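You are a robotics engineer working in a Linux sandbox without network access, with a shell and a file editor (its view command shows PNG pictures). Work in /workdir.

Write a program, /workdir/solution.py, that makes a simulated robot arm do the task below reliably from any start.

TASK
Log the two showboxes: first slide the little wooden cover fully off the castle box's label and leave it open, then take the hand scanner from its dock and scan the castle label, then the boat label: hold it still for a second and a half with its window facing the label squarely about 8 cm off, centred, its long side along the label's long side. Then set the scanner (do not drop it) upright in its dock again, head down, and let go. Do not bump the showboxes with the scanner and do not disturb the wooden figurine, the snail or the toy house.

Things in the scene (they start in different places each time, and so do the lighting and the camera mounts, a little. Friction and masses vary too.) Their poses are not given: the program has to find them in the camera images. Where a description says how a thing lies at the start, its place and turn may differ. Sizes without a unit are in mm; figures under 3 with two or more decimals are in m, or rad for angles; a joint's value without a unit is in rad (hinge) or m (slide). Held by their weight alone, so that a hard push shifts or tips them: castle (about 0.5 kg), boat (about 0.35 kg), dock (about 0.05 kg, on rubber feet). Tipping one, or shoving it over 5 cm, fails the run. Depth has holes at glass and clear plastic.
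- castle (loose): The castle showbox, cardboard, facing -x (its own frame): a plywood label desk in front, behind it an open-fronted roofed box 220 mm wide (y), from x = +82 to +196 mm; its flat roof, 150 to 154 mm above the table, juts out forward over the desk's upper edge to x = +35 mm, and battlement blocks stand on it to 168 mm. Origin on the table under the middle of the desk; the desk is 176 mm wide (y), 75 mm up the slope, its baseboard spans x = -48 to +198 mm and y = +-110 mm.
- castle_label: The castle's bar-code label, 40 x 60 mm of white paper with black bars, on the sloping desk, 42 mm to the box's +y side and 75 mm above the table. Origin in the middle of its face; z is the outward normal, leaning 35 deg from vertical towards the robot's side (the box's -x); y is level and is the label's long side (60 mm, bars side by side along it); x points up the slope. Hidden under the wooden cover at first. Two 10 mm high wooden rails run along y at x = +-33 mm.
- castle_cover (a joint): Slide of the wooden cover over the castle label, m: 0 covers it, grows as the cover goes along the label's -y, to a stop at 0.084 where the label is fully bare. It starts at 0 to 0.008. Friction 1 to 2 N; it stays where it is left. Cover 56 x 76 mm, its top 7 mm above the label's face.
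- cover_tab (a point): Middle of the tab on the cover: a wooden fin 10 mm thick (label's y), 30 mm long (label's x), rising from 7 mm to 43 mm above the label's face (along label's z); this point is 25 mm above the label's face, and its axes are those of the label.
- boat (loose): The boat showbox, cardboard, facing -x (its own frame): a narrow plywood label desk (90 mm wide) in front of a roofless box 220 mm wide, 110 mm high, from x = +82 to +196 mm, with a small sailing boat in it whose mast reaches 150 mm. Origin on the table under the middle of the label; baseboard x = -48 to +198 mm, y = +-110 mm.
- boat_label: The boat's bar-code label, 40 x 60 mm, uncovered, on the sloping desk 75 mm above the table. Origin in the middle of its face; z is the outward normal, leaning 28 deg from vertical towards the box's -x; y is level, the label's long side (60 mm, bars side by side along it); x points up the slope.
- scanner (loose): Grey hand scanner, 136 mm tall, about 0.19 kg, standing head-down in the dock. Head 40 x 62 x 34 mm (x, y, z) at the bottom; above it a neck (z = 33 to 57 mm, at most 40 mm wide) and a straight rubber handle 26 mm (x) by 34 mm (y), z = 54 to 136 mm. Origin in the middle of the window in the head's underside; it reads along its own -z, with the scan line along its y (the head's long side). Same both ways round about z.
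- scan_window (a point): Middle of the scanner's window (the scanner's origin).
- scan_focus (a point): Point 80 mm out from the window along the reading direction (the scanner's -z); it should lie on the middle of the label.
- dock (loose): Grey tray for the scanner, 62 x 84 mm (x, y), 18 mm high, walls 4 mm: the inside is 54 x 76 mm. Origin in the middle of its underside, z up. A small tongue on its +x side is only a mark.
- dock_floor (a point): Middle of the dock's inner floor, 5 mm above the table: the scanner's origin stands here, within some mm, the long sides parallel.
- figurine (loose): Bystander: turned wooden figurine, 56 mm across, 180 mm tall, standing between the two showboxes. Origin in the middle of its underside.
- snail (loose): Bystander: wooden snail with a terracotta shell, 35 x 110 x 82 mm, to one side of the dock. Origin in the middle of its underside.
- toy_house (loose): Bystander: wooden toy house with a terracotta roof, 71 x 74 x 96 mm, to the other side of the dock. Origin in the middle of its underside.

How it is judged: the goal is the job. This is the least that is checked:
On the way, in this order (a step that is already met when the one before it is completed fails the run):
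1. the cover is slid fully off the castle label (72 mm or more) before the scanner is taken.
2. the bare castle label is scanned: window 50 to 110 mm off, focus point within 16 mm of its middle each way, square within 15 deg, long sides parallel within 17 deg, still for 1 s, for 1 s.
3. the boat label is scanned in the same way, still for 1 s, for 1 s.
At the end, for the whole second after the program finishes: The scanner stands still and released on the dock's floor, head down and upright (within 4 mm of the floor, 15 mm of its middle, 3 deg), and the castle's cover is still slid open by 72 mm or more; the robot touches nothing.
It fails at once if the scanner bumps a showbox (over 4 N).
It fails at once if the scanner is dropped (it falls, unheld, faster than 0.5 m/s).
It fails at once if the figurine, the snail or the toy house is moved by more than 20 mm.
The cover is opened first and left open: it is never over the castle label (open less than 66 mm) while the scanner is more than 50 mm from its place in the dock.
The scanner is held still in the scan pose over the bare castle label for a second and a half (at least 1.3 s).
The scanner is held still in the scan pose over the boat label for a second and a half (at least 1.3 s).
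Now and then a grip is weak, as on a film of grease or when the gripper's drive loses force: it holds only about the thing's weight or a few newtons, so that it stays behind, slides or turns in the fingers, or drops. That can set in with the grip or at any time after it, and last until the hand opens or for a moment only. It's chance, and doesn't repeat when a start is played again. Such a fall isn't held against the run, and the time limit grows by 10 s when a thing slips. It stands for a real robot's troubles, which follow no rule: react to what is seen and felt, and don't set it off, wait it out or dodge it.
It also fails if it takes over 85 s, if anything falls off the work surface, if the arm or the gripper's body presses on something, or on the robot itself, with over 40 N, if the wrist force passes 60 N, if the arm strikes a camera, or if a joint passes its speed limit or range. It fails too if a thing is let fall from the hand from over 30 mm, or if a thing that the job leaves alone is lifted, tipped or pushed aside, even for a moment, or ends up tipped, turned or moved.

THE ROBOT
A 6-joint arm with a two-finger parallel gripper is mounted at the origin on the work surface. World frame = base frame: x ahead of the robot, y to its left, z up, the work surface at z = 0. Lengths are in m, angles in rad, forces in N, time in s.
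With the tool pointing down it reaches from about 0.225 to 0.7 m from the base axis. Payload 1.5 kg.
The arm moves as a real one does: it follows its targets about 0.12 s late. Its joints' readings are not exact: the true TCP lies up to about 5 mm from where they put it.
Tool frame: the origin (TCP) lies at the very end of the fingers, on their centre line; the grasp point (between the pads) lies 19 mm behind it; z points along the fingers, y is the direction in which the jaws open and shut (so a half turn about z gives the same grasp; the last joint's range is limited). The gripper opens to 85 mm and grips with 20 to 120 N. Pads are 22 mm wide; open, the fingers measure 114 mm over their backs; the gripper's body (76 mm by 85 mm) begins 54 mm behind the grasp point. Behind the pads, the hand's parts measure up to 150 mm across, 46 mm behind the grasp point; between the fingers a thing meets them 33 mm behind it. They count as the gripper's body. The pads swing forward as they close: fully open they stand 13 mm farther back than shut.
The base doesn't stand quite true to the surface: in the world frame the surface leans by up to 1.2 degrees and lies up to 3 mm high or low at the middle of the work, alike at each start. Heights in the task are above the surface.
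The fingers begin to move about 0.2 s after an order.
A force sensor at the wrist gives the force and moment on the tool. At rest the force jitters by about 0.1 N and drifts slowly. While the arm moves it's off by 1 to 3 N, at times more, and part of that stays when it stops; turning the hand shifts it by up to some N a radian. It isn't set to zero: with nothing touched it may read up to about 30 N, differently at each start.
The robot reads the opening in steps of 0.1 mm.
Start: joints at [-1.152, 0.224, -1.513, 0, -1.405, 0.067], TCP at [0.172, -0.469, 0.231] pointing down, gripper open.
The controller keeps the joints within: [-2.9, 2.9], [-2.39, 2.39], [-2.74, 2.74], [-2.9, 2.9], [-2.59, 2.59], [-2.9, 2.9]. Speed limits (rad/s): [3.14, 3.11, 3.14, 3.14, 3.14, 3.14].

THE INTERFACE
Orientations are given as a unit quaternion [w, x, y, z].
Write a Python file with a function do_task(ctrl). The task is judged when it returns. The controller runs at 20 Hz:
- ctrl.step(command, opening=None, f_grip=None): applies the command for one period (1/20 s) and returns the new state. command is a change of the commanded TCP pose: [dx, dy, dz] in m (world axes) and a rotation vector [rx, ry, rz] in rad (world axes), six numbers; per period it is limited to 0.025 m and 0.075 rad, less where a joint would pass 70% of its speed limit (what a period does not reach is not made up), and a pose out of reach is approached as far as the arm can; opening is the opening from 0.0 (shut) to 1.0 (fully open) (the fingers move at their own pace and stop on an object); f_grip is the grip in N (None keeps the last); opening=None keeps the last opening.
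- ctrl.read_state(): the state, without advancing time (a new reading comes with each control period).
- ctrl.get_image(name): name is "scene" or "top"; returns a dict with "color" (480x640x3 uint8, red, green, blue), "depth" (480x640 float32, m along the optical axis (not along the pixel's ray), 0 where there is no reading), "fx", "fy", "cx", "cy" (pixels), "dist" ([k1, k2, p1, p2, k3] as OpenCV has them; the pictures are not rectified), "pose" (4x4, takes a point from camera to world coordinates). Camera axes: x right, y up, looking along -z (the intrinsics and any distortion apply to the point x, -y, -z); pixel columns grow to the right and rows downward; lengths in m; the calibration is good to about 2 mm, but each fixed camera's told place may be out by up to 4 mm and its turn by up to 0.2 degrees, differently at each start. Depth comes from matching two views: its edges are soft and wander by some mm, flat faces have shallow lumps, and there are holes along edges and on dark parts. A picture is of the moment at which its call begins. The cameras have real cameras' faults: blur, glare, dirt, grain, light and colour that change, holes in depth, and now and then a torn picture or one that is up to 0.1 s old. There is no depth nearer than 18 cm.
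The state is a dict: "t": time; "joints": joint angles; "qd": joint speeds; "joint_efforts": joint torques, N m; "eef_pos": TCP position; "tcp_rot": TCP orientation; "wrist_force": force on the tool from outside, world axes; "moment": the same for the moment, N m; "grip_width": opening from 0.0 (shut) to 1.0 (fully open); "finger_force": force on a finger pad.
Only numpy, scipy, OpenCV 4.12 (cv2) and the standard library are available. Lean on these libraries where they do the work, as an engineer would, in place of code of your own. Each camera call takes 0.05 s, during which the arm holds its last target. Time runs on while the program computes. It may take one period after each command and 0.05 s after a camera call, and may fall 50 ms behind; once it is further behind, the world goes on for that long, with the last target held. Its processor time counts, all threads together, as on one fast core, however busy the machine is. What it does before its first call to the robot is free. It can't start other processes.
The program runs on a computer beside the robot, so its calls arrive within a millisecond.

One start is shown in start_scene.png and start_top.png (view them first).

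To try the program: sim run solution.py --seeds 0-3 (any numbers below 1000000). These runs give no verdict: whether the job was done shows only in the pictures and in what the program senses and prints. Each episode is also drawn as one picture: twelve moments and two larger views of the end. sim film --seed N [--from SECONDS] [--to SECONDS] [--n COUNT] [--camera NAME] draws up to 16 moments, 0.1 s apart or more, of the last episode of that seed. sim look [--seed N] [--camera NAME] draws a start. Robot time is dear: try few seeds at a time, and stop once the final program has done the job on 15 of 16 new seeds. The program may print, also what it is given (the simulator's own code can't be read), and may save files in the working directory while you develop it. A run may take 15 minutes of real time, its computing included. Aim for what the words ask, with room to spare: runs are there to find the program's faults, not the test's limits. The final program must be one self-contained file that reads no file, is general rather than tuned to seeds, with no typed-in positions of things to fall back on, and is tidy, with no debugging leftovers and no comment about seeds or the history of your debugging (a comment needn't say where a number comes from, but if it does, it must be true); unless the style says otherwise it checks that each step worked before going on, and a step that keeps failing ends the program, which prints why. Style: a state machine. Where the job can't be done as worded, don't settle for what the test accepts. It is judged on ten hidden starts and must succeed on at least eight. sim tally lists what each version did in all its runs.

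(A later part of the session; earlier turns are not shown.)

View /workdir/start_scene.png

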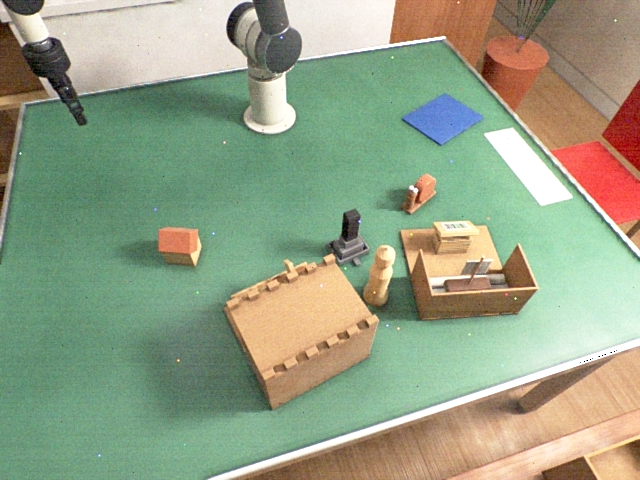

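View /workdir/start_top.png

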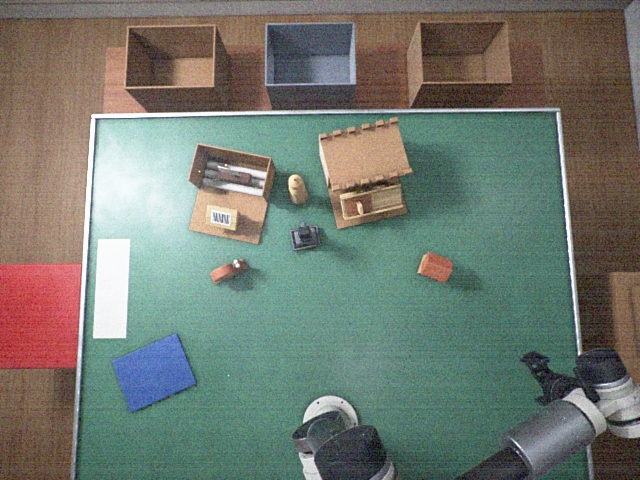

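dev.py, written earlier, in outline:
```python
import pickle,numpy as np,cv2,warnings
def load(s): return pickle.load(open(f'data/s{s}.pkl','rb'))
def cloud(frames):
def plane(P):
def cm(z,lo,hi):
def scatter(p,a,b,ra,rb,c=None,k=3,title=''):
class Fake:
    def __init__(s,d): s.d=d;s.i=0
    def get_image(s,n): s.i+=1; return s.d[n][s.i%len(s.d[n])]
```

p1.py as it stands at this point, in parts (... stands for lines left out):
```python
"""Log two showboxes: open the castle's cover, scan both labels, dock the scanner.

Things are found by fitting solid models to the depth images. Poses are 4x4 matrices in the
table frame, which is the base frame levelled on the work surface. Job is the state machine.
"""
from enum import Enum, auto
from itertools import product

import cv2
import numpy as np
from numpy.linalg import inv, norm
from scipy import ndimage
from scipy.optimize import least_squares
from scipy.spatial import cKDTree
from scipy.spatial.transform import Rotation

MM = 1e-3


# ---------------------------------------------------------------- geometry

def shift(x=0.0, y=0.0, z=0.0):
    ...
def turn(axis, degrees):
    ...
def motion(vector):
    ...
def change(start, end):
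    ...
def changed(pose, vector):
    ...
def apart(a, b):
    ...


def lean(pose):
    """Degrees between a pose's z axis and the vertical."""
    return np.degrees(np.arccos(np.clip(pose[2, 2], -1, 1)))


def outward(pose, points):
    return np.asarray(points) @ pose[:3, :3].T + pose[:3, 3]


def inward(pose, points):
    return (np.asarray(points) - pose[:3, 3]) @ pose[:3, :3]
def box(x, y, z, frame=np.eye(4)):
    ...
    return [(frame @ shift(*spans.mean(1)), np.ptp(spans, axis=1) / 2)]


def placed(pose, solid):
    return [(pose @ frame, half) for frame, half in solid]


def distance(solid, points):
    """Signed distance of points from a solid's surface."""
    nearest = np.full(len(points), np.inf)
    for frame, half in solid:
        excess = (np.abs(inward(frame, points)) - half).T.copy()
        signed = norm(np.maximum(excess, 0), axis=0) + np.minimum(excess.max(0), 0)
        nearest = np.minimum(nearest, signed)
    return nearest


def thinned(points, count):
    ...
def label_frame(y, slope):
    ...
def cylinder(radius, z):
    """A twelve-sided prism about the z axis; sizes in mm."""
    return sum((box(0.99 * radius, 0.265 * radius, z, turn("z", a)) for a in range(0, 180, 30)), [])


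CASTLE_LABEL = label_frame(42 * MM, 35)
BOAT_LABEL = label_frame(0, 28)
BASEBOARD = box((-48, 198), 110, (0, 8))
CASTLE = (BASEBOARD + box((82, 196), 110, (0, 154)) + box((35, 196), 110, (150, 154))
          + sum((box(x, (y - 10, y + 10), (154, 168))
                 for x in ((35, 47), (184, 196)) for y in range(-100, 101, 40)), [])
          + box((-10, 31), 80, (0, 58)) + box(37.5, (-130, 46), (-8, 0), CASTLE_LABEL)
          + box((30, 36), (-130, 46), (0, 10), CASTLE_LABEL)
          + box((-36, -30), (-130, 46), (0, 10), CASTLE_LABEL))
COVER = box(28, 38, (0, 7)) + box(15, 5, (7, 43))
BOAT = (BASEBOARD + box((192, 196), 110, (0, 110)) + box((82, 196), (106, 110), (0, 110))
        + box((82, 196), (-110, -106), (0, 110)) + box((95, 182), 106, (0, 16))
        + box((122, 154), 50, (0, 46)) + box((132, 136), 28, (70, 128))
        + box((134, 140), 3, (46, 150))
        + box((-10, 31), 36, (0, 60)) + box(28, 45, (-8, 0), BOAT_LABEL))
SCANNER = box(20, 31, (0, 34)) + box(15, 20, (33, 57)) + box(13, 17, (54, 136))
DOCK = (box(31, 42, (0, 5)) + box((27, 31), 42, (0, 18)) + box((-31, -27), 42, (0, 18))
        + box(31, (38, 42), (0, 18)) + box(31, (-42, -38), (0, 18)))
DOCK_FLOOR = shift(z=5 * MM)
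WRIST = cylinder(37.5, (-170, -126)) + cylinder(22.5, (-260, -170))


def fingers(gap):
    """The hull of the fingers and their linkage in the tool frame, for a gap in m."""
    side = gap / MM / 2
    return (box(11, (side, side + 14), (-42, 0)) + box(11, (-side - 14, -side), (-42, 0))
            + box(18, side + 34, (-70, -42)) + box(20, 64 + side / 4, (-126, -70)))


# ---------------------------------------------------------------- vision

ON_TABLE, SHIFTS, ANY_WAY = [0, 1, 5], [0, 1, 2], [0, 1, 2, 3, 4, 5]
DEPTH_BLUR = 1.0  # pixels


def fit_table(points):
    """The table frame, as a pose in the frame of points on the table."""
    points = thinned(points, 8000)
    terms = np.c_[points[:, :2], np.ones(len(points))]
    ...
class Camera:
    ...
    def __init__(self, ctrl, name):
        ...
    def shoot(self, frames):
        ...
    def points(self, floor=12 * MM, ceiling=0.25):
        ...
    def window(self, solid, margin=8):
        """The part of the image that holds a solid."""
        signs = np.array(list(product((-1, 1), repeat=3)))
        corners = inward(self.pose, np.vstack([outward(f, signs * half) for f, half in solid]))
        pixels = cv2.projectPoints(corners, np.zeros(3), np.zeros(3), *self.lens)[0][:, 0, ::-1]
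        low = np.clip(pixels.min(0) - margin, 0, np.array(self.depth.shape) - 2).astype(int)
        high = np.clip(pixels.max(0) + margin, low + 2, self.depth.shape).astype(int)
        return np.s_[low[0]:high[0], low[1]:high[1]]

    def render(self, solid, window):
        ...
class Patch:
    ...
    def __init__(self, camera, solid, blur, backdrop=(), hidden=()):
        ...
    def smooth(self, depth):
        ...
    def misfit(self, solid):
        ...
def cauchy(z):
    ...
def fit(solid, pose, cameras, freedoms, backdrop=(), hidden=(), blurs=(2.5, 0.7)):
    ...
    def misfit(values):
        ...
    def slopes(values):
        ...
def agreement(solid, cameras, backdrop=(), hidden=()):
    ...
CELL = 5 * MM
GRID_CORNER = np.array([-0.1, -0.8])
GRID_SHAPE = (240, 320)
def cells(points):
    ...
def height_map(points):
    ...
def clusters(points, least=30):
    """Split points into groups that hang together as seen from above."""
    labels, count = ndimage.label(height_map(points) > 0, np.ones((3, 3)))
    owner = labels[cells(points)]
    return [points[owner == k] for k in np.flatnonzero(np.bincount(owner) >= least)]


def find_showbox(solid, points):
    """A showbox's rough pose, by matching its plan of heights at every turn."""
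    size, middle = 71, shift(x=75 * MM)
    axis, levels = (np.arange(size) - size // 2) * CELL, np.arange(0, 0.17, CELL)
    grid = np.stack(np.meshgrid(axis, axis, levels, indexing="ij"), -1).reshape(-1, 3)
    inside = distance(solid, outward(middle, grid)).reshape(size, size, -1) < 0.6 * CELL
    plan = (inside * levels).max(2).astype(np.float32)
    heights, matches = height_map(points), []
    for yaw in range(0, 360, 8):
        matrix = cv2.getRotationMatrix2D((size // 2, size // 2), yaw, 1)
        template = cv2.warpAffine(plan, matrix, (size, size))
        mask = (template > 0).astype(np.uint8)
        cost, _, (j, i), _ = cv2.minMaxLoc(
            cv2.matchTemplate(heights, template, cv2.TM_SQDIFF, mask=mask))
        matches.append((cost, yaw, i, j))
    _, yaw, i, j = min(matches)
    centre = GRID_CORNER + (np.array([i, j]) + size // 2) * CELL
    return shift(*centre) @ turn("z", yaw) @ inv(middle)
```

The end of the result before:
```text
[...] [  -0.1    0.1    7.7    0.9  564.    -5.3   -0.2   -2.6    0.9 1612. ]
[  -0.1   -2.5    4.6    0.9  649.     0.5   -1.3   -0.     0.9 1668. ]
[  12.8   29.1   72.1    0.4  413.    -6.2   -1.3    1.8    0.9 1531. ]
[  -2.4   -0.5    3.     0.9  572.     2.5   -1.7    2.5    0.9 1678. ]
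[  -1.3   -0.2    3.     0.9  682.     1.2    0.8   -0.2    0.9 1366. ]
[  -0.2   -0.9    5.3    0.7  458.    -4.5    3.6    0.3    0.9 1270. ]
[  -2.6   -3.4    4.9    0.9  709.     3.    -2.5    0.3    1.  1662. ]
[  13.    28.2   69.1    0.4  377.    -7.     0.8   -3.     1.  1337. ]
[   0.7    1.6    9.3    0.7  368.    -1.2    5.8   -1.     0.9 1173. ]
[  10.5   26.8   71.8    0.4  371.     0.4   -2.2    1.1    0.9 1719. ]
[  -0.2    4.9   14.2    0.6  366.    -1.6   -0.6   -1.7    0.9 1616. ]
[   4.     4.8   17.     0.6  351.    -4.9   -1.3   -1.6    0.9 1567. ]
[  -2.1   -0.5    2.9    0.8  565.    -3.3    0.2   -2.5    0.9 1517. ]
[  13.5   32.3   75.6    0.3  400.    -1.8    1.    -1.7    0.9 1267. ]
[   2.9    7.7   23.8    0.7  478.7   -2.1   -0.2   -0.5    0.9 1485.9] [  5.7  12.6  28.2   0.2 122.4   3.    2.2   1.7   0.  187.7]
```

```bash
cd /workdir; cat > p2.py <<'E'


def unexplained(points, solid):
    """Groups of points that belong to no part of a solid."""
    return clusters(points[distance(solid, points) > 8 * MM])


def bounding_box(points):
    """An upright box round the points, with a margin for the edges that depth loses."""
    centre, size, yaw = cv2.minAreaRect((points[:, :2] / MM).astype(np.float32))
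    frame = shift(*np.multiply(centre, MM)) @ turn("z", yaw)
    return box(size[0] / 2 + 3, size[1] / 2 + 3, (0, points[:, 2].max() / MM + 3), frame)


def likeliest(solid, poses, cameras, backdrop=(), hidden=()):
    def score(pose):
        share, pixels = agreement(placed(pose, solid), cameras, backdrop, hidden)
        return share ** 2 * pixels
    return max(poses, key=score)


def scanner_guesses(points):
    """Rough poses, standing and lying, of a scanner that shows as the given points."""
    middle = points.mean(0)
    axis = np.linalg.svd(points - middle, full_matrices=False)[2][0]
    for (x, y, z), roll in product((axis, -axis), (0, 90)):
        heading = turn("ZYZ", [*np.degrees([np.arctan2(y, x), np.arccos(z)]), roll])
        yield shift(*middle) @ shift(z=-10 * MM) @ heading @ shift(z=-60 * MM)


# ---------------------------------------------------------------- arm

PERIOD = 0.05
FULL_GAP = 85 * MM
# For each joint: its place in the previous link and its axis.
JOINTS = [((0, 0, 0.2616), (0, 0, 1)), ((0, 0.0126, 0), (0, 1, 0)), ((0, 0, 0.3573), (0, -1, 0)),
          ((0, 0, 0.4254), (0, 0, 1)), ((0, -0.0459, 0), (0, -1, 0)), ((0, 0, 0.3083), (0, 0, 1))]
LINKS, AXES = np.array(JOINTS).transpose(1, 0, 2)
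HALF_TURN = turn("z", 180)
# The ranges used: inside the limits, elbow up and wrist away from its singularity.
JOINT_LOW = np.array([-2.0, -1.3, -2.55, -2.7, -2.3, -2.8])
JOINT_HIGH = np.array([2.0, 1.5, -0.35, 2.7, -0.2, 2.8])
TRAVEL, CARRY, APPROACH, PUSH, PROBE = 0.45, 0.28, 0.1, 0.05, 0.008  # m/s


class Setback(Exception):
    """A step did not work."""


class Contact(Setback):
    """The wrist felt more force than the move allows."""


def forward(joints):
    pose = np.eye(4)
    for link, rotation in zip(LINKS, Rotation.from_rotvec(AXES * joints[:, None]).as_matrix()):
        pose[:3, 3] += pose[:3, :3] @ link
        pose[:3, :3] = pose[:3, :3] @ rotation
    return pose @ HALF_TURN


def inverse(pose, guess=None):
    """Joint angles for a TCP pose in the base frame."""
    if guess is None:
        x, y, _ = outward(pose, -LINKS[5])
        swing, elbow = np.arctan2(y, x), -1.9
        wrist = inv(forward(np.array([swing, 0, elbow, 0, 0, np.pi]))) @ pose @ HALF_TURN
        roll, pitch, spin = Rotation.from_matrix(wrist[:3, :3]).as_euler("ZYZ")
        guess = np.array([swing, 0, elbow, roll, -pitch, spin])
    best = least_squares(lambda q: (forward(q) - pose)[:3].ravel(), guess, method="lm",
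                         xtol=1e-5, max_nfev=120)
    joints = (best.x + np.pi) % (2 * np.pi) - np.pi
    if best.cost > 1e-8 or (joints < JOINT_LOW).any() or (joints > JOINT_HIGH).any():
        raise Setback("a pose is out of reach")
    return joints


def skin(solid, spacing=12 * MM):
    """Points spread over a solid's surface."""
    points = []
    for frame, half in solid:
        axes = [np.linspace(-1, 1, int(2 * h / spacing) + 2) for h in half]
        grid = np.stack(np.meshgrid(*axes), -1).reshape(-1, 3)
        points.append(outward(frame, grid[np.abs(grid).max(1) == 1] * half))
    return np.vstack(points)


def hand_skin(gap):
    return np.vstack([skin(fingers(gap)), skin(WRIST_HULL, 30 * MM)])


def clearance(points, poses, obstacles):
    """The least distance from the obstacles of points carried through the poses, up to 50 mm."""
    swept = np.vstack([outward(pose, points) for pose in poses])
    top = corners(obstacles)[:, 2].max()
    return distance(obstacles, swept[swept[:, 2] < top + 50 * MM]).min(initial=50 * MM)


class Arm:
    """Smooth, watched moves of the tool. A path is an array of joint angles."""

    def __init__(self, ctrl, table):
        self.ctrl, self.table = ctrl, table
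        self.state = ctrl.read_state()
        self.joints = np.array(self.state["joints"])
        self.home = self.pose
        self.holding = False

    @property
    def pose(self):
        return self.pose_at(self.joints)

    @property
    def gap(self):
        return self.state["grip_width"] * FULL_GAP

    def pose_at(self, joints):
        return inv(self.table) @ forward(joints)

    def solve(self, pose, guess=None):
        return inverse(self.table @ pose, guess)

    def seen_at(self, pose):
        """Correct the calibration with where the tool is seen to be."""
        self.table = forward(self.joints) @ inv(pose)

    def step(self, joints, opening=None, force=None):
        self.state = self.ctrl.step(change(forward(self.joints), forward(joints)), opening, force)
        self.joints = joints
        if self.holding and self.gap < 12 * MM:
            self.holding = False
            raise Setback("the scanner slipped out of the fingers")

    def wait(self, seconds):
        """Hold still; returns the wrist force at the end."""
        forces = []
        for _ in range(round(seconds / PERIOD)):
            self.step(self.joints)
            forces.append(self.state["wrist_force"])
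        return np.mean(forces[-3:], axis=0)

    def set_gap(self, gap, force=None, seconds=0.7):
        self.step(self.joints, gap / FULL_GAP, force)
        self.wait(seconds)

    def line(self, goal, start=None):
        """The path of a straight line."""
        path = [self.joints if start is None else start]
        origin = self.pose_at(path[0])
        count = int(apart(origin, goal)[0] / (30 * MM)) + 1
        for k in range(1, count + 1):
            path.append(self.solve(changed(origin, change(origin, goal) * k / count), path[-1]))
        return np.array(path)

    def route(self, goal, points, obstacles):
        """The lowest path up, across and down that keeps the tool's points clear."""
        end = self.solve(goal)
        margin = min(30 * MM, 0.7 * clearance(points, [self.pose, goal], obstacles) - MM)
        for height in np.arange(min(self.pose[2, 3], goal[2, 3]), 0.42, 0.04):
            try:
                up, down = (self.line(shift(z=max(height - pose[2, 3], 0)) @ pose, joints)
                            for pose, joints in ((self.pose, self.joints), (goal, end)))
            except Setback:
                break
            path = np.vstack([up, np.linspace(up[-1], down[-1], 20)[1:-1], down[::-1]])
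            if clearance(points, map(self.pose_at, path[1:]), obstacles) >= margin:
                return path
        raise Setback("no clear route")

    def follow(self, path, speed, limit=25):
        """Run along a path; a change of the wrist force by `limit` N stops it with Contact."""
        moves = np.array([change(a, b) for a, b in pairwise(map(forward, path))])
        durations = np.max([norm(moves[:, :3], axis=1) / speed,
                            norm(moves[:, 3:], axis=1) / min(4 * speed, 1.3),
                            np.abs(np.diff(path, axis=0)).max(1) / 1.6], axis=0)
        times = np.r_[0, np.cumsum(durations + 1e-6)]
        ramp = 4 if speed > APPROACH else 2
        clock = np.arange(1 - ramp, times[-1] / PERIOD + ramp + 1) * PERIOD
        samples = make_interp_spline(times, path, k=1)(np.clip(clock, 0, times[-1]))
        resting = self.state["wrist_force"]
        for joints in ndimage.uniform_filter1d(samples, 2 * ramp + 1, axis=0, mode="nearest"):
            self.guarded_step(joints, resting, limit)
        for _ in range(4):
            self.guarded_step(path[-1], resting, limit)

    def guarded_step(self, joints, resting, limit):
        self.step(joints)
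        if norm(self.state["wrist_force"] - resting) > limit:
            self.step(np.array(self.state["joints"]))
            self.wait(0.2)
            raise Contact("the tool met something")

    def move(self, goal, speed, limit=12):
        self.follow(self.line(goal), speed, limit)


# ---------------------------------------------------------------- the job

COVER_AIM, COVER_OPEN = 82 * MM, 77 * MM
TAB_TO_TCP = 18.5 * MM  # half the tab and half the shut fingers
APPROACH_GAP = 58 * MM
GRIP_FORCE = 80
SCAN_RANGE, SCAN_TIME = 80 * MM, 1.6
TRIES = 4


class State(Enum):
    SURVEY = auto()
    OPEN_COVER = auto()
    CHECK_COVER = auto()
    TAKE = auto()
    SCAN = auto()
    DOCK = auto()
    CHECK_DOCK = auto()
    SEARCH = auto()
    DONE = auto()


def grips():
    """Poses of the tool on the handle, in the scanner's frame, the most secure first.

    Jaws across the handle's thin side come first: a scanner tilted towards a label then
    rests on a pad. The slanted grips are for a scanner that has fallen over.
    """
    for slant in (0, 15, 35, 45, 55, 70):
        depths = (0,) if slant < 30 else (10 * MM, 5 * MM, 0)
        for depth, spin, tilt in product(depths, (90, -90, 0, 180), {slant, -slant}):
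            yield shift(z=91 * MM) @ turn("ZXY", [spin, 180, tilt]) @ shift(z=depth)


class Job:
    """The state machine: each state's method returns the next state or raises Setback."""

    def __init__(self, ctrl):
        self.top, self.scene = self.cameras = [Camera(ctrl, name) for name in ("top", "scene")]
        table = changed(self.top.table, change(self.top.table, self.scene.table) / 2)
        self.arm = Arm(ctrl, table)
        self.castle = self.boat = self.dock = self.scanner = None
        self.held = None  # the scanner's pose in the tool frame
        self.cover = 0.0
        self.bystanders = []
        self.unscanned = ["castle", "boat"]
        self.failures = Counter()

    def run(self):
        steps = {State.SURVEY: self.survey, State.OPEN_COVER: self.open_cover,
                 State.CHECK_COVER: self.check_cover, State.TAKE: self.take,
                 State.SCAN: self.scan, State.DOCK: self.set_down,
                 State.CHECK_DOCK: self.check_dock, State.SEARCH: self.search}
        state = State.SURVEY
        while state is not State.DONE:
            try:
                state = steps[state]()
            except Setback as why:
                self.failures[state] += 1
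                self.say(f"{state.name} failed: {why}")
                if self.failures[state] == TRIES:
                    self.say(f"giving up: {state.name} keeps failing")
                    return
                state = self.fallback(state)
        self.say("done")

    def fallback(self, state):
        if self.arm.holding:
            return State.DOCK
        return {State.SURVEY: State.SURVEY, State.OPEN_COVER: State.CHECK_COVER,
                State.CHECK_COVER: State.OPEN_COVER}.get(state, State.SEARCH)

    def say(self, text):
        print(f"{self.arm.state['t']:5.1f} s  {text}")

    # What is known of the scene.

    def label(self, name):
        return self.castle @ CASTLE_LABEL if name == "castle" else self.boat @ BOAT_LABEL

    def surroundings(self):
        """Everything but the scanner and its dock."""
        return (placed(self.castle, CASTLE) + placed(self.boat, BOAT) + self.bystanders
                + placed(self.label("castle") @ shift(y=-self.cover), COVER))

    def obstacles(self):
        standing = [] if self.arm.holding or self.scanner is None else placed(self.scanner, SCANNER)
        return self.surroundings() + placed(self.dock, DOCK) + standing + TABLE

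    def hand(self):
        return placed(self.arm.pose, fingers(self.arm.gap) + WRIST)

    def route(self, goal):
        points = hand_skin(max(self.arm.gap, 0 if self.arm.holding else APPROACH_GAP))
        if self.arm.holding:
            points = np.vstack([points, outward(self.held, skin(SCANNER))])
        if clearance(points, [goal], self.obstacles()) < 4 * MM:
            raise Setback("no room for the hand")
        return self.arm.route(goal, points, self.obstacles())

    def park(self):
        self.arm.follow(self.route(self.arm.home), TRAVEL)

    def carry(self, goal):
        """Bring the scanner to a pose, either way round; returns the one taken."""
        ways = sorted((goal, goal @ HALF_TURN),
                      key=lambda way: apart(way, self.arm.pose @ self.held)[1])
        for way in ways:
            try:
                path = self.route(way @ inv(self.held))
            except Setback:
                continue
            self.arm.follow(path, CARRY)
            return way
        raise Setback("no way there with this grip")

    # Looking.

    def look(self, frames=3):
        for camera in self.cameras:
            camera.shoot(frames)

    def calibrate(self):
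        """Tie the arm to the cameras here, by the wrist in the scene camera's last picture."""
        hidden = placed(self.arm.pose, fingers(self.arm.gap))
        seen = fit(WRIST, self.arm.pose, [self.scene], SHIFTS, hidden=hidden)
        share, pixels = agreement(placed(seen, WRIST), [self.scene], hidden=hidden)
        if share > 0.8 and pixels > 700 and apart(seen, self.arm.pose)[0] < 15 * MM:
            self.arm.seen_at(seen)

    def measure_cover(self):
        """Update how far the cover is open; False if it is out of sight."""
        label, castle = self.label("castle"), placed(self.castle, CASTLE)
        guesses = [label @ shift(y=-slide * MM) for slide in range(0, 85, 7)]
        seen = likeliest(COVER, guesses, self.cameras, castle)
        seen = fit(COVER, seen, self.cameras, [1], castle, self.hand())
        share, pixels = agreement(placed(seen, COVER), self.cameras, castle, self.hand())
        if share < 0.7 or pixels < 100:
            return False
        self.cover = -inward(label, seen[:3, 3])[1]
        return True

    def measure_grip(self):
        """Update the scanner's pose in the hand from new pictures; True if it has slipped."""
        self.look(2)
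        self.calibrate()
        self.arm.wait(PERIOD)
        tool, solid = self.arm.pose, placed(self.held, SCANNER)
        scenery = self.surroundings() + placed(self.dock, DOCK), self.hand()
        seen = fit(solid, tool, self.cameras, IN_JAWS, *scenery)
        share, pixels = agreement(placed(seen, solid), self.cameras, *scenery)
        if share < 0.85:
            guesses = [tool @ turn("y", swing) @ shift(z=slide * MM)
                       for swing in range(-45, 46, 15) for slide in (0, 15, 30)]
            seen = likeliest(solid, guesses, self.cameras, *scenery)
            seen = fit(solid, seen, self.cameras, IN_JAWS, *scenery)
            share, pixels = agreement(placed(seen, solid), self.cameras, *scenery)
        if share < 0.75 or pixels < 150:
            raise Setback("the scanner is not seen in the hand")
        before, self.held = self.held, inv(tool) @ seen @ self.held
        slide, swing = apart(before, self.held)
        return slide > 6 * MM or swing > 6

    def survey(self):
        self.look(5)
        points = np.vstack([camera.points(ceiling=0.2) for camera in self.cameras])
        rough = [find_showbox(solid, points) for solid in (CASTLE, BOAT)]
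        from_top, from_scene = ([fit(solid, pose, [camera], ON_TABLE)
                                 for solid, pose in zip((CASTLE, BOAT), rough)]
                                for camera in self.cameras)
        mismatch = np.mean([outward(a, BOX_MIDDLE) - outward(b, BOX_MIDDLE)
                            for a, b in zip(from_top, from_scene)], axis=0)
        if norm(mismatch) > 20 * MM:
            raise Setback("the cameras disagree about the showboxes")
        self.top.pose[:3, 3] -= mismatch / 2
        self.scene.pose[:3, 3] += mismatch / 2
        self.castle, self.boat = (changed(a, change(a, b) / 2)
                                  for a, b in zip(from_top, from_scene))
        if not self.measure_cover():
            raise Setback("the cover is not seen")

        points = np.vstack([camera.points(ceiling=0.2) for camera in self.cameras])
        known = placed(self.castle, BOX_HULL) + placed(self.boat, BOX_HULL)
        docked = DOCK + placed(DOCK_FLOOR, SCANNER)
        guesses = [shift(*np.median(top[:, :2], axis=0)) @ turn("z", yaw)
                   for top in unexplained(points[points[:, 2] > 0.125], known)
                   for yaw in range(-90, 90, 15)]
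        if not guesses:
            raise Setback("the scanner is not seen")
        both = fit(docked, likeliest(docked, guesses, self.cameras), self.cameras, ON_TABLE)
        known += placed(both, box(45, 50, (0, 145)))
        self.bystanders = sum(map(bounding_box, unexplained(points, known)), [])
        self.scanner = fit(SCANNER, both @ DOCK_FLOOR, self.cameras, ON_TABLE, placed(both, DOCK))
        self.dock = fit(DOCK, both, self.cameras, ON_TABLE, placed(self.scanner, SCANNER))
        for name, solid in (("castle", placed(self.castle, CASTLE)),
                            ("boat", placed(self.boat, BOAT)),
                            ("scanner", placed(self.scanner, SCANNER))):
            share, pixels = agreement(solid, self.cameras)
            if share < 0.75 or pixels < 150:
                raise Setback(f"the {name} is not recognised")
        return State.OPEN_COVER

    # The cover.

    def open_cover(self):
        """Push the tab along with the back of the shut fingers."""
        def tool(slide, tilt):
            return (self.label("castle") @ shift(0, TAB_TO_TCP - slide, 21 * MM)
                    @ turn("YX", [tilt, 180]))

        def room(tilt):
            sweep = [tool(slide, tilt) @ shift(z=-back)
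                     for slide in np.linspace(start, end, 4) for back in (0, 50 * MM)]
            return min(clearance(hand_skin(0), sweep, neighbours), 20 * MM)

        neighbours = self.bystanders + placed(self.scanner, SCANNER)
        start = self.cover - 12 * MM
        end = COVER_AIM + 3 * MM * self.failures[State.CHECK_COVER]
        tilt = max((0, 8, 16), key=room)
        self.arm.set_gap(0, 40, PERIOD)
        self.arm.follow(self.route(tool(start, tilt) @ shift(z=-50 * MM)), TRAVEL)
        self.scene.shoot(3)
        self.calibrate()
        self.arm.move(tool(start, tilt) @ shift(z=-35 * MM), APPROACH)
        try:
            self.arm.move(tool(start, tilt), APPROACH, limit=8)
            self.arm.move(tool(end, tilt), PUSH, limit=8)
            self.arm.move(tool(end - 20 * MM, tilt), APPROACH)
        finally:
            self.arm.move(self.arm.pose @ shift(z=-60 * MM), CARRY, limit=40)
        return State.CHECK_COVER

    def check_cover(self):
        for out_of_the_way in (False, True):
            if out_of_the_way:
                self.park()
            self.look()
            self.castle = fit(CASTLE, self.castle, self.cameras, ON_TABLE, hidden=self.hand())
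            if self.measure_cover():
                break
        else:
            raise Setback("the cover is not seen")
        if self.cover < COVER_OPEN:
            raise Setback(f"the cover is only {self.cover / MM:.0f} mm open")
        self.say(f"cover open by {self.cover / MM:.0f} mm")
        return State.TAKE if self.unscanned else State.DONE

    # The scanner.

    def choose_grip(self):
        """A grip with room for the hand both here and at the dock, and the path towards it."""
        points = hand_skin(APPROACH_GAP)
        around = self.surroundings()
        below = placed(self.dock, DOCK) + TABLE

        def works(tool, margin):
            poses = [tool @ shift(z=-back) for back in (0, 30 * MM, 65 * MM)]
            if (lean(tool) > 72 or clearance(points, poses[:1], below) < 2 * MM
                    or clearance(points, poses, around) < margin):
                return False
            try:
                self.arm.line(poses[-1], self.arm.solve(tool))
            except Setback:
                return False
            return True

        seat = self.dock @ DOCK_FLOOR
        for margin, grip in product((10 * MM, 3 * MM), grips()):
            if works(self.scanner @ grip, margin) and any(
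                    works(way @ grip, margin) for way in (seat, seat @ HALF_TURN)):
                with suppress(Setback):
                    return grip, self.route(self.scanner @ grip @ shift(z=-65 * MM))
        raise Setback("the scanner lies where the hand cannot grip it")

    def take(self):
        grip, path = self.choose_grip()
        self.arm.set_gap(APPROACH_GAP, seconds=PERIOD)
        self.arm.follow(path, TRAVEL)
        self.scene.shoot(3)
        self.calibrate()
        self.arm.move(self.scanner @ grip @ shift(z=-55 * MM), APPROACH)
        try:
            self.arm.move(self.scanner @ grip, APPROACH, limit=8)
            self.arm.set_gap(0, GRIP_FORCE)
            if not 22 * MM < self.arm.gap < 38 * MM:
                raise Setback(f"the fingers closed to {self.arm.gap / MM:.0f} mm")
        except Setback:
            self.let_go()
            raise
        self.held, self.arm.holding = inv(grip), True
        self.arm.move(shift(z=50 * MM) @ self.arm.pose, APPROACH, limit=30)
        if self.measure_grip():
            raise Setback("the scanner slid in the fingers")
        self.say("scanner taken")
        return State.SCAN if self.unscanned and self.cover >= COVER_OPEN else State.DOCK

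    def scan(self):
        name = self.unscanned[0]
        goal = self.carry(self.label(name) @ shift(z=SCAN_RANGE))
        if self.measure_grip():
            raise Setback("the scanner slid in the fingers")
        self.arm.move(goal @ inv(self.held), PUSH)
        self.arm.wait(SCAN_TIME)
        slipped = self.measure_grip()
        focus = shift(z=-SCAN_RANGE)
        miss, skew = apart(goal @ focus, self.arm.pose @ self.held @ focus)
        if slipped or miss > 8 * MM or skew > 6:
            raise Setback(f"the scanner did not stay on the {name} label")
        self.say(f"{name} scanned, seen {miss / MM:.0f} mm and {skew:.0f} deg from the ideal pose")
        self.unscanned.pop(0)
        return State.SCAN if self.unscanned else State.DOCK

    def set_down(self):
        """Lower the scanner until the dock's floor is felt, and only then let go."""
        above = shift(z=45 * MM)
        seat = self.carry(self.dock @ DOCK_FLOOR @ above) @ inv(above)
        self.measure_grip()
        tool = seat @ inv(self.held)
        self.arm.move(shift(z=25 * MM) @ tool, APPROACH)
        try:
            self.arm.move(shift(z=4 * MM) @ tool, PUSH, limit=6)
            self.arm.move(shift(z=-6 * MM) @ tool, PROBE, limit=2.5)
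        except Contact:
            if self.arm.pose[2, 3] - tool[2, 3] < 6 * MM:
                self.scanner = seat
                self.let_go()
                return State.CHECK_DOCK
        self.arm.move(above @ tool, APPROACH, limit=40)
        raise Setback("the dock's floor was not felt where it should be")

    def let_go(self):
        self.arm.holding = False
        self.arm.set_gap(APPROACH_GAP)
        self.arm.move(self.arm.pose @ shift(z=-65 * MM), APPROACH, limit=30)

    def check_dock(self):
        self.look()
        hand = self.hand()
        self.scanner = fit(SCANNER, self.scanner, self.cameras, ANY_WAY,
                           placed(self.dock, DOCK), hand)
        share, pixels = agreement(placed(self.scanner, SCANNER), self.cameras, hidden=hand)
        x, y, z = inward(self.dock @ DOCK_FLOOR, self.scanner[:3, 3])
        if (share < 0.75 or pixels < 100 or np.hypot(x, y) > 10 * MM or abs(z) > 4 * MM
                or lean(self.scanner) > 4):
            raise Setback("the scanner is not seen standing in the dock")
        self.scanner = self.dock @ DOCK_FLOOR @ shift(x, y) @ turn("z", yaw(inv(self.dock) @ self.scanner))
        self.say(f"scanner docked, seen {np.hypot(x, y) / MM:.0f} mm from the middle")
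        return State.CHECK_COVER

    def search(self):
        """Find the scanner anew, wherever it stands or lies, with the arm out of the way."""
        self.scanner = None
        self.arm.move(shift(z=40 * MM) @ self.arm.pose, CARRY, limit=30)
        self.park()
        self.look()
        self.castle = fit(CASTLE, self.castle, self.cameras, ON_TABLE)
        self.boat = fit(BOAT, self.boat, self.cameras, ON_TABLE)
        self.measure_cover()
        points = np.vstack([camera.points(ceiling=0.21) for camera in self.cameras])
        known = self.surroundings() + placed(self.dock, DOCK)
        groups = unexplained(points, known)
        if not groups:
            raise Setback("the scanner is nowhere to be seen")
        poses = [fit(SCANNER, guess, self.cameras, ANY_WAY, known, blurs=(4, 1.5))
                 for guess in scanner_guesses(max(groups, key=len))]
        pose = likeliest(SCANNER, poses, self.cameras, known)
        self.dock = fit(DOCK, self.dock, self.cameras, ON_TABLE, placed(pose, SCANNER),
                        blurs=(5, 2.5, 0.7))
        known = self.surroundings() + placed(self.dock, DOCK)
        pose = fit(SCANNER, pose, self.cameras, ANY_WAY, known)
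        share, pixels = agreement(placed(pose, SCANNER), self.cameras, known)
        if share < 0.75 or pixels < 150:
            raise Setback("the scanner is not recognised")
        self.scanner = pose
        self.say(f"scanner found, {lean(pose):.0f} deg from upright")
        return State.TAKE


def do_task(ctrl):
    cv2.setNumThreads(1)
    Job(ctrl).run()
E
python3 - <<'E'
s=open('p1.py').read().rstrip('\n')+'\n'+open('p2.py').read()
def R(a,b):
    global s
    assert s.count(a)==1,(a,s.count(a)); s=s.replace(a,b)
R('from enum import Enum, auto\nfrom itertools import product','from collections import Counter\nfrom contextlib import suppress\nfrom enum import Enum, auto\nfrom itertools import pairwise, product')
R('from scipy.spatial import cKDTree\n','')
R('from scipy.optimize','from scipy.interpolate import make_interp_spline\nfrom scipy.optimize')
R('def outward(','''def yaw(pose):
    return np.degrees(np.arctan2(pose[1, 0], pose[0, 0]))


def outward(''')
R('def distance(','''def corners(solid):
    signs = np.array(list(product((-1, 1), repeat=3)))
    return np.vstack([outward(frame, signs * half) for frame, half in solid])


def distance(''')
R('''        signs = np.array(list(product((-1, 1), repeat=3)))
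        corners = inward(self.pose, np.vstack([outward(f, signs * half) for f, half in solid]))
        pixels = cv2.projectPoints(corners,''','''        points = inward(self.pose, corners(solid))
        pixels = cv2.projectPoints(points,''')
R('DEPTH_BLUR = 1.0','DEPTH_BLUR = 0.8')
R('ON_TABLE, SHIFTS, ANY_WAY = [0, 1, 5], [0, 1, 2], [0, 1, 2, 3, 4, 5]','# Freedoms of a fit: 0 to 2 are shifts along, and 3 to 5 turns about, the x, y and z axes.\nON_TABLE, SHIFTS, IN_JAWS, ANY_WAY = [0, 1, 5], [0, 1, 2], [0, 1, 2, 4], [0, 1, 2, 3, 4, 5]')
R('BASEBOARD = ','TABLE = box(2000, 2000, (-100, 0))\nBOX_MIDDLE = (75 * MM, 0, 0)\nBOX_HULL = box((-48, 198), 110, (0, 170))\nBASEBOARD = ')
R('size, middle = 71, shift(x=75 * MM)','size, middle = 71, shift(*BOX_MIDDLE)')
R('cylinder(22.5, (-260, -170))\n','cylinder(22.5, (-260, -170))\nWRIST_HULL = box(36, 36, (-170, -126)) + box(23, 23, (-255, -170)) + box(75, 75, (-360, -255))\n')
R('box(28, 45, (-8, 0), BOAT_LABEL))','box(28, 45, (-8, 0), BOAT_LABEL))')
R('labels, count = ndimage','labels, _ = ndimage')
open('solution.py','w').write(s)
E
cat > tail.py <<'E'

# ---- development instrumentation
import pickle as _pk
np.set_printoptions(suppress=True,linewidth=200,legacy='1.25')
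def _v(a,b):
    c=change(np.eye(4),inv(a)@b); return (c[:3]*1000).round(1),np.degrees(c[3:]).round(1)
_ag=agreement;_last=[0]
def agreement(*a,**k):
    r=_ag(*a,**k);_last[0]=(round(float(r[0]),2),int(r[1]));return r
def _wrap(n,pre,post):
    f=getattr(Job,n)
    def g(s,*a,**k):
        x=pre(s)
        try: return f(s,*a,**k)
        finally: print('      .',round(s.arm.ctrl.read_state()['t'],1),n,*post(s,x),_last[0])
    setattr(Job,n,g)
_f=lambda T: None if T is None else np.r_[T[:3,3]*1000,yaw(T),lean(T)].round(1)
_wrap('calibrate',lambda s:s.arm.pose,lambda s,x:[((s.arm.pose-x)[:3,3]*1000).round(1)])
_wrap('measure_grip',lambda s:s.held,lambda s,x:[*_v(x,s.held),round(s.arm.gap*1000,1)])
_wrap('measure_cover',lambda s:0,lambda s,x:[round(s.cover*1000,1),_f(s.castle)])
_wrap('survey',lambda s:0,lambda s,x:[_f(s.scanner),_f(s.dock),len(s.bystanders)])
_wrap('search',lambda s:0,lambda s,x:[_f(s.scanner),_f(s.dock)])
_wrap('check_dock',lambda s:0,lambda s,x:[_f(s.scanner),_f(s.dock)])
class _C:
    def __init__(s,c): s.c=c;s.log=[];s.im=[]
    def read_state(s): return s.c.read_state()
    def step(s,*a):
        r=s.c.step(*a);s.log.append(r);return r
    def get_image(s,n):
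        t=s.c.read_state()['t'];r=s.c.get_image(n);s.im.append((t,n,r));return r
_do=do_task
def do_task(ctrl):
    c=_C(ctrl)
    try: _do(c)
    finally:
        key='%08d'%(int(abs(c.im[0][2]['pose'][0][3])*1e8)%10**8);print('KEY',key)
        _pk.dump(c.log,open('/workdir/data/l_%s.pkl'%key,'wb'))
E
cat > go.sh <<'E'
#!/bin/bash
cd /workdir; cat solution.py tail.py $2 > dbg.py; sim run dbg.py --seeds $1 > out.txt; cat out.txt >> all.txt
python3 - <<'P'
import re,os
for blk in re.split(r'\n(?=seed \d+:)','\n'+open('out.txt').read()):
    m=re.match(r'seed (\d+):.*?KEY (\d+)',blk,re.S)
    if m and os.path.exists(f'data/l_{m[2]}.pkl'): os.rename(f'data/l_{m[2]}.pkl',f'data/log{m[1]}.pkl')
P
cat out.txt
E
chmod +x go.sh; time ./go.sh 0-1
```

```text
seed 0: ran (34.5 s, 4.65 s of it while the program computed)
  peaks (forces smoothed over 0.04 s; joint_speed as a share of its limit): {'wrist_N': 2.63, 'joint_speed': 0.47}
  printed:
          . 1.6 measure_cover 6.1 [617.4 216.3   0.  -13.9   0. ] (1.0, 426)
          . 1.7 survey [406.9 173.    5.   26.7   0. ] [410.7 173.9   0.   24.9   0. ] 3 (0.98, 1039)
          . 5.0 calibrate [-0.4 -2.4  6.1] (0.95, 1545)
          . 11.0 measure_cover 20.7 [610.1 159.3   0.    1.    0. ] (0.96, 457)
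     10.1 s  CHECK_COVER failed: the cover is only 21 mm open
          . 12.4 calibrate [-1.9  0.   1.5] (0.82, 1489)
          . 18.0 measure_cover 46.9 [612.7 122.2   0.   12.7   0. ] (1.0, 366)
     17.3 s  CHECK_COVER failed: the cover is only 47 mm open
          . 19.1 calibrate [-1.3 -0.3  1.6] (0.8, 1462)
          . 24.0 measure_cover 83.7 [612.8 117.2   0.   13.6   0. ] (0.95, 286)
     23.5 s  cover open by 84 mm
     23.5 s  TAKE failed: the scanner lies where the hand cannot grip it
          . 27.8 measure_cover 84.1 [612.8 117.3   0.   13.6   0. ] (0.97, 523)
     27.1 s  scanner found, 0 deg from upright
          . 28.2 search [ 406.2  173.9    2.9 -151.2    0.4] [410.5 174.    0.   24.    0. ] (0.86, 723)
     27.1 s  TAKE failed: the scanner lies where the hand cannot grip it
          . 30.4 measure_cover 84.6 [612.7 117.3   0.   13.6   0. ] (0.98, 517)
     29.7 s  scanner found, 1 deg from upright
          . 30.8 search [ 406.1  174.8    3.6 -153.2    0.5] [410.2 174.6   0.   24.4   0. ] (0.9, 794)
     29.7 s  TAKE failed: the scanner lies where the hand cannot grip it
          . 32.8 measure_cover 83.8 [612.8 117.3   0.   13.6   0. ] (0.98, 519)
     32.2 s  scanner found, 1 deg from upright
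          . 33.2 search [ 405.8  174.5    3.4 -153.7    0.7] [410.  174.5   0.   26.    0. ] (0.89, 762)
     32.2 s  TAKE failed: the scanner lies where the hand cannot grip it
     32.2 s  giving up: TAKE keeps failing
    KEY 37148567
seed 1: ran (31.17 s, 5.28 s of it while the program computed)
  peaks (forces smoothed over 0.04 s; joint_speed as a share of its limit): {'wrist_N': 1.98, 'joint_speed': 0.37}
  printed:
          . 1.8 measure_cover 7.6 [ 621.5 -318.5    0.    12.9    0. ] (1.0, 412)
          . 2.0 survey [515.8  87.5   5.  -16.1   0. ] [514.3  89.2   0.  -13.1   0. ] 3 (0.99, 1250)
          . 4.1 calibrate [-3.7 -2.5 -0.4] (0.94, 2039)
          . 10.0 measure_cover 68.1 [ 621.3 -329.9    0.    16.3    0. ] (1.0, 357)
      9.2 s  CHECK_COVER failed: the cover is only 68 mm open
          . 10.9 calibrate [-2.2 -0.8 -0.8] (0.91, 2109)
          . 15.4 measure_cover 76.4 [ 620.8 -336.4    0.    18.     0. ] (0.99, 374)
     14.8 s  CHECK_COVER failed: the cover is only 76 mm open
          . 16.3 calibrate [-0.8 -0.1  1.1] (0.9, 2168)
          . 20.8 measure_cover 81.3 [ 620.2 -341.4    0.    19.1    0. ] (1.0, 381)
     20.1 s  cover open by 81 mm
     20.1 s  TAKE failed: the scanner lies where the hand cannot grip it
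          . 24.1 measure_cover 81.4 [ 620.2 -341.3    0.    19.1    0. ] (1.0, 380)
     23.4 s  scanner found, 1 deg from upright
          . 24.6 search [515.6  88.1   3.9 164.4   0.5] [514.3  89.3   0.  -12.3   0. ] (1.0, 1206)
     23.4 s  TAKE failed: the scanner lies where the hand cannot grip it
          . 26.8 measure_cover 81.3 [ 620.1 -341.3    0.    19.1    0. ] (1.0, 392)
     26.1 s  scanner found, 0 deg from upright
          . 27.3 search [515.7  87.7   3.4 164.1   0.2] [514.5  89.4   0.  -13.5   0. ] (1.0, 1187)
     26.1 s  TAKE failed: the scanner lies where the hand cannot grip it
          . 29.5 measure_cover 81.3 [ 620.2 -341.4    0.    19.1    0. ] (1.0, 391)
     28.7 s  scanner found, 0 deg from upright
          . 29.9 search [515.8  88.5   3.5 166.1   0.5] [514.4  90.1   0.  -13.    0. ] (1.0, 1215)
     28.7 s  TAKE failed: the scanner lies where the hand cannot grip it
     28.7 s  giving up: TAKE keeps failing
    KEY 35534128
seed 0 drawn, picture: /workdir/pics/film_19_0.png
seed 1 drawn, picture: /workdir/pics/film_19_1.png
2 run

real	0m54.006s
user	0m0.054s
sys	0m0.023s
```

View /workdir/pics/film_19_0.png

```bash
cd /workdir; cat > lg.py <<'E'
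import sys;from dev import *
L=pickle.load(open(f'data/log{sys.argv[1]}.pkl','rb'));a,b=map(float,sys.argv[2:4]);k=int(sys.argv[4]) if len(sys.argv)>4 else 1
L=[s for s in L if a<=s['t']<=b];f0=np.mean([s['wrist_force'] for s in L[:2]],0)
for s in L[::k]: print(round(s['t'],2),(s['eef_pos']*1000).round(1),(s['wrist_force']-f0).round(1),round(s['grip_width']*85,1),round(s['finger_force'],1))
E
python3 lg.py 0 5 9 3; echo; python3 lg.py 1 4.3 8.3 3
cat > t3.py <<'E'
from dev import *
from solution import *
import solution
class F2(Fake):
    def read_state(s): return s.d['state']
j=Job(F2(load(1)));j.survey()
g=next(grips());T=j.scanner@g;P=hand_skin(APPROACH_GAP)
print(lean(T),clearance(P,[T],j.surroundings()),j.arm.solve(T))
E
python3 t3.py
```

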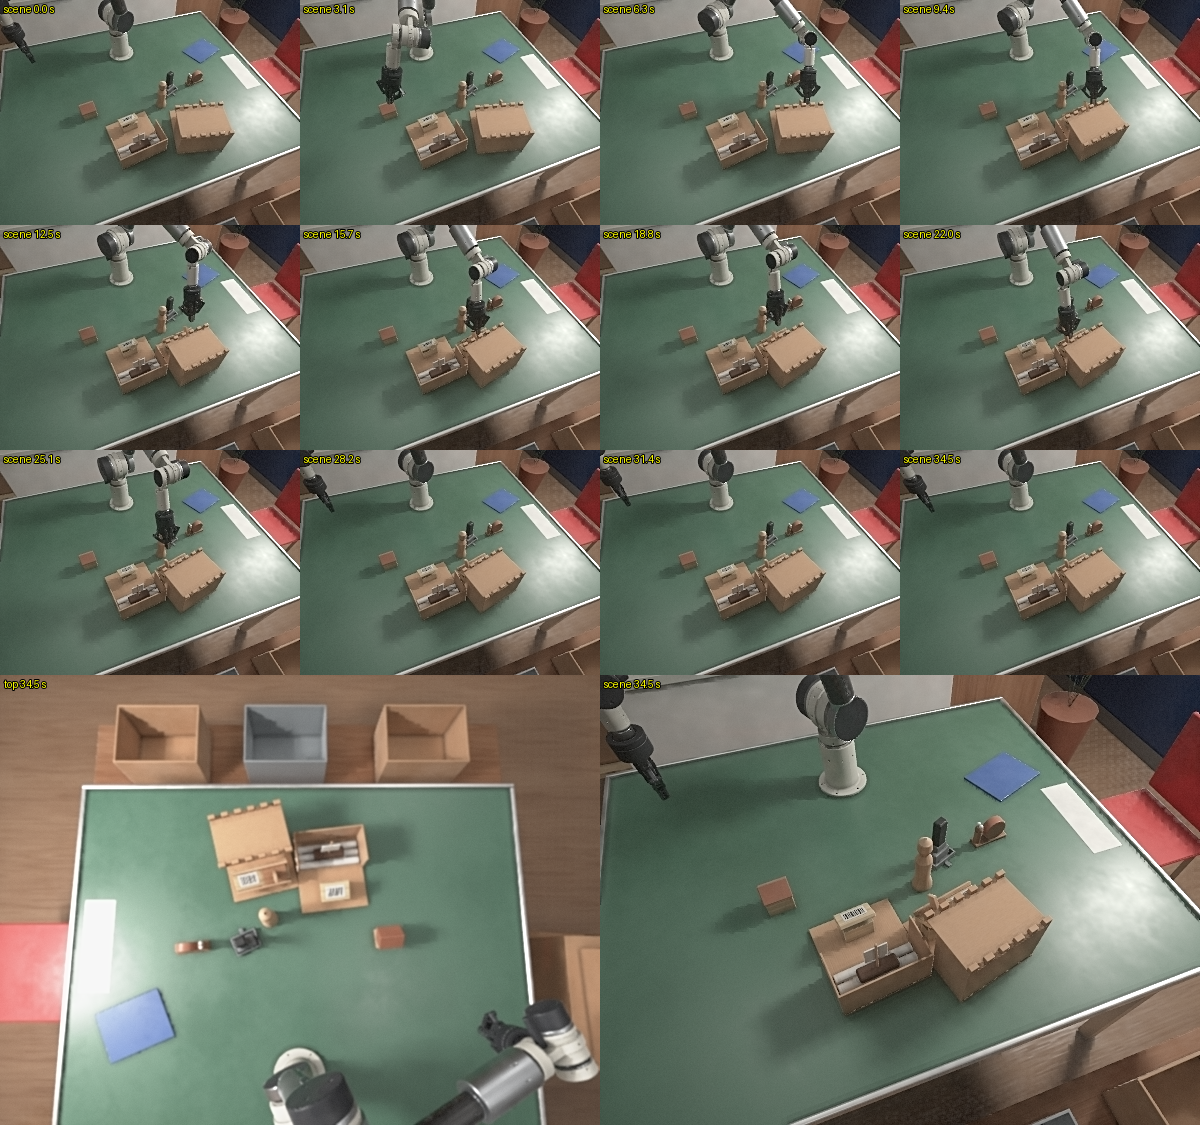

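```text
5.04 [593.3 292.7 134.8] [ 0.1 -0.1 -0. ] 0.0 0.0
5.19 [593.6 293.3 131.7] [-0.3 -0.9  0.4] 0.0 0.0
5.34 [596.  292.5 120. ] [0.3 0.2 0.3] 0.0 0.0
5.49 [599.2 291.  112.3] [ 0.1 -0.1  0.1] 0.0 0.0
5.64 [601.1 291.6 113.6] [-0.1  0.2  0.2] 0.0 0.0
5.79 [602.1 291.9 114.2] [ 0.  -0.3  0.8] 0.0 0.0
5.94 [607.2 291.2 109. ] [0.8 0.4 1.1] 0.0 0.0
6.09 [615.  288.6  96.2] [0.7 0.8 0.1] 0.0 0.0
6.24 [620.3 286.5  87.1] [-0.1 -0.1  0. ] 0.0 0.0
6.39 [621.5 286.5  86.1] [0.1 0.2 0.2] 0.0 0.0
6.54 [621.6 286.6  86.1] [-0.   0.1  0.2] 0.0 0.0
6.69 [622.8 286.   86.5] [1.3 0.8 0.6] 0.0 0.0
6.84 [620.6 278.8  86.1] [ 0.7 -0.2  0.6] 0.0 0.0
6.99 [618.2 271.1  86.7] [ 0.4  1.  -0.4] -0.0 0.5
7.14 [616.1 263.6  87. ] [0.1 1.6 0.3] -0.0 0.5
7.29 [614.2 256.1  87.1] [-0.1  1.1 -1. ] -0.0 0.5
7.44 [612.4 248.7  87.2] [-0.2  2.  -1. ] -0.0 0.5
7.59 [610.6 241.4  87.3] [ 0.3  1.2 -0.9] -0.0 0.5
7.74 [608.8 234.2  87.4] [ 0.   1.6 -0.5] -0.0 0.5
7.89 [606.9 226.9  87.5] [ 0.7  1.8 -0. ] -0.0 0.5
8.04 [605.2 219.6  87.5] [ 0.1  1.4 -0.7] -0.0 0.5
8.19 [603.4 212.2  87.6] [ 0.2  1.9 -0.2] -0.0 0.5
8.34 [601.6 205.4  87.7] [0.1 0.6 0.4] -0.0 0.5
8.49 [600.6 201.7  87.8] [ 0.3  1.  -0.3] -0.0 0.4
8.64 [600.5 201.5  87.7] [ 0.3  1.  -0.5] -0.0 0.4
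8.79 [600.5 201.5  87.7] [ 0.3  1.1 -0.5] -0.0 0.4
8.94 [603.2 207.   89.4] [-0.8 -0.8  0.2] 0.0 0.0

4.33 [ 566.7 -262.8  134.2] [-0.1 -0.2 -0.1] 0.0 0.0
4.48 [ 569.7 -259.2  126.3] [-0.2  0.5 -0.8] 0.0 0.0
4.63 [ 575.7 -257.3  121. ] [ 1.4  0.2 -1.1] 0.0 0.0
4.78 [ 577.7 -257.7  121.5] [ 0.2 -0.  -1. ] 0.0 0.0
4.93 [ 578.7 -258.3  122. ] [-0.3 -0.  -0.7] 0.0 0.0
5.08 [ 583.7 -257.8  116.6] [-0.6  0.5 -0.5] 0.0 0.0
5.23 [ 591.6 -255.7  103.9] [ 0.8  1.2 -1.6] 0.0 0.0
5.38 [ 596.8 -254.2   94.8] [ 0.1 -0.3 -1.9] 0.0 0.0
5.53 [ 598.1 -254.1   93.7] [ 0.2 -0.  -0.8] 0.0 0.0
5.68 [ 598.2 -254.1   93.8] [ 0.   0.1 -1.1] 0.0 0.0
5.83 [ 600.6 -255.7   95.6] [ 0.3  0.5 -0.9] 0.0 0.0
5.98 [ 602.7 -261.7   95.6] [-0.9 -0.3 -1.2] 0.0 0.0
6.13 [ 603.6 -269.3   95.2] [ 0.5  2.  -0. ] -0.0 0.7
6.28 [ 604.7 -277.2   95.3] [0.6 1.5 0.3] -0.0 0.7
6.43 [ 605.9 -285.    95.2] [0.8 2.2 0.6] -0.0 0.7
6.58 [ 607.4 -292.5   95.2] [-0.1  1.7  0.7] -0.0 0.7
6.73 [ 608.9 -299.8   95.2] [0.1 0.6 0.8] -0.0 0.7
6.88 [ 610.5 -307.1   95.3] [ 0.8  1.7 -0. ] -0.0 0.7
7.03 [ 612.2 -314.5   95.4] [0.7 1.8 0.4] -0.0 0.7
7.18 [ 613.9 -321.7   95.5] [-0.1  2.1 -0.3] -0.0 0.7
7.33 [ 615.6 -329.1   95.6] [0.1 1.4 0.4] -0.0 0.7
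7.48 [ 616.9 -335.7   95.5] [0.6 1.3 0.1] -0.0 0.6
7.63 [ 617.3 -338.5   95.4] [ 0.6  1.5 -0.4] -0.0 0.6
7.78 [ 617.3 -338.6   95.3] [ 0.7  1.2 -0.6] -0.0 0.5
7.93 [ 616.9 -338.4   95. ] [ 0.7 -0.9 -0.4] -0.0 0.0
8.08 [ 612.5 -329.8   92.9] [-0.5  0.3 -0.9] 0.0 0.0
8.23 [ 612.  -321.    94.9] [-0.1  0.8 -1.4] 0.0 0.0
180.0 0.049426550551157813 [ 0.24335323  0.40003816 -1.63666526 -0.01664168 -1.10006782 -1.03865408]
```

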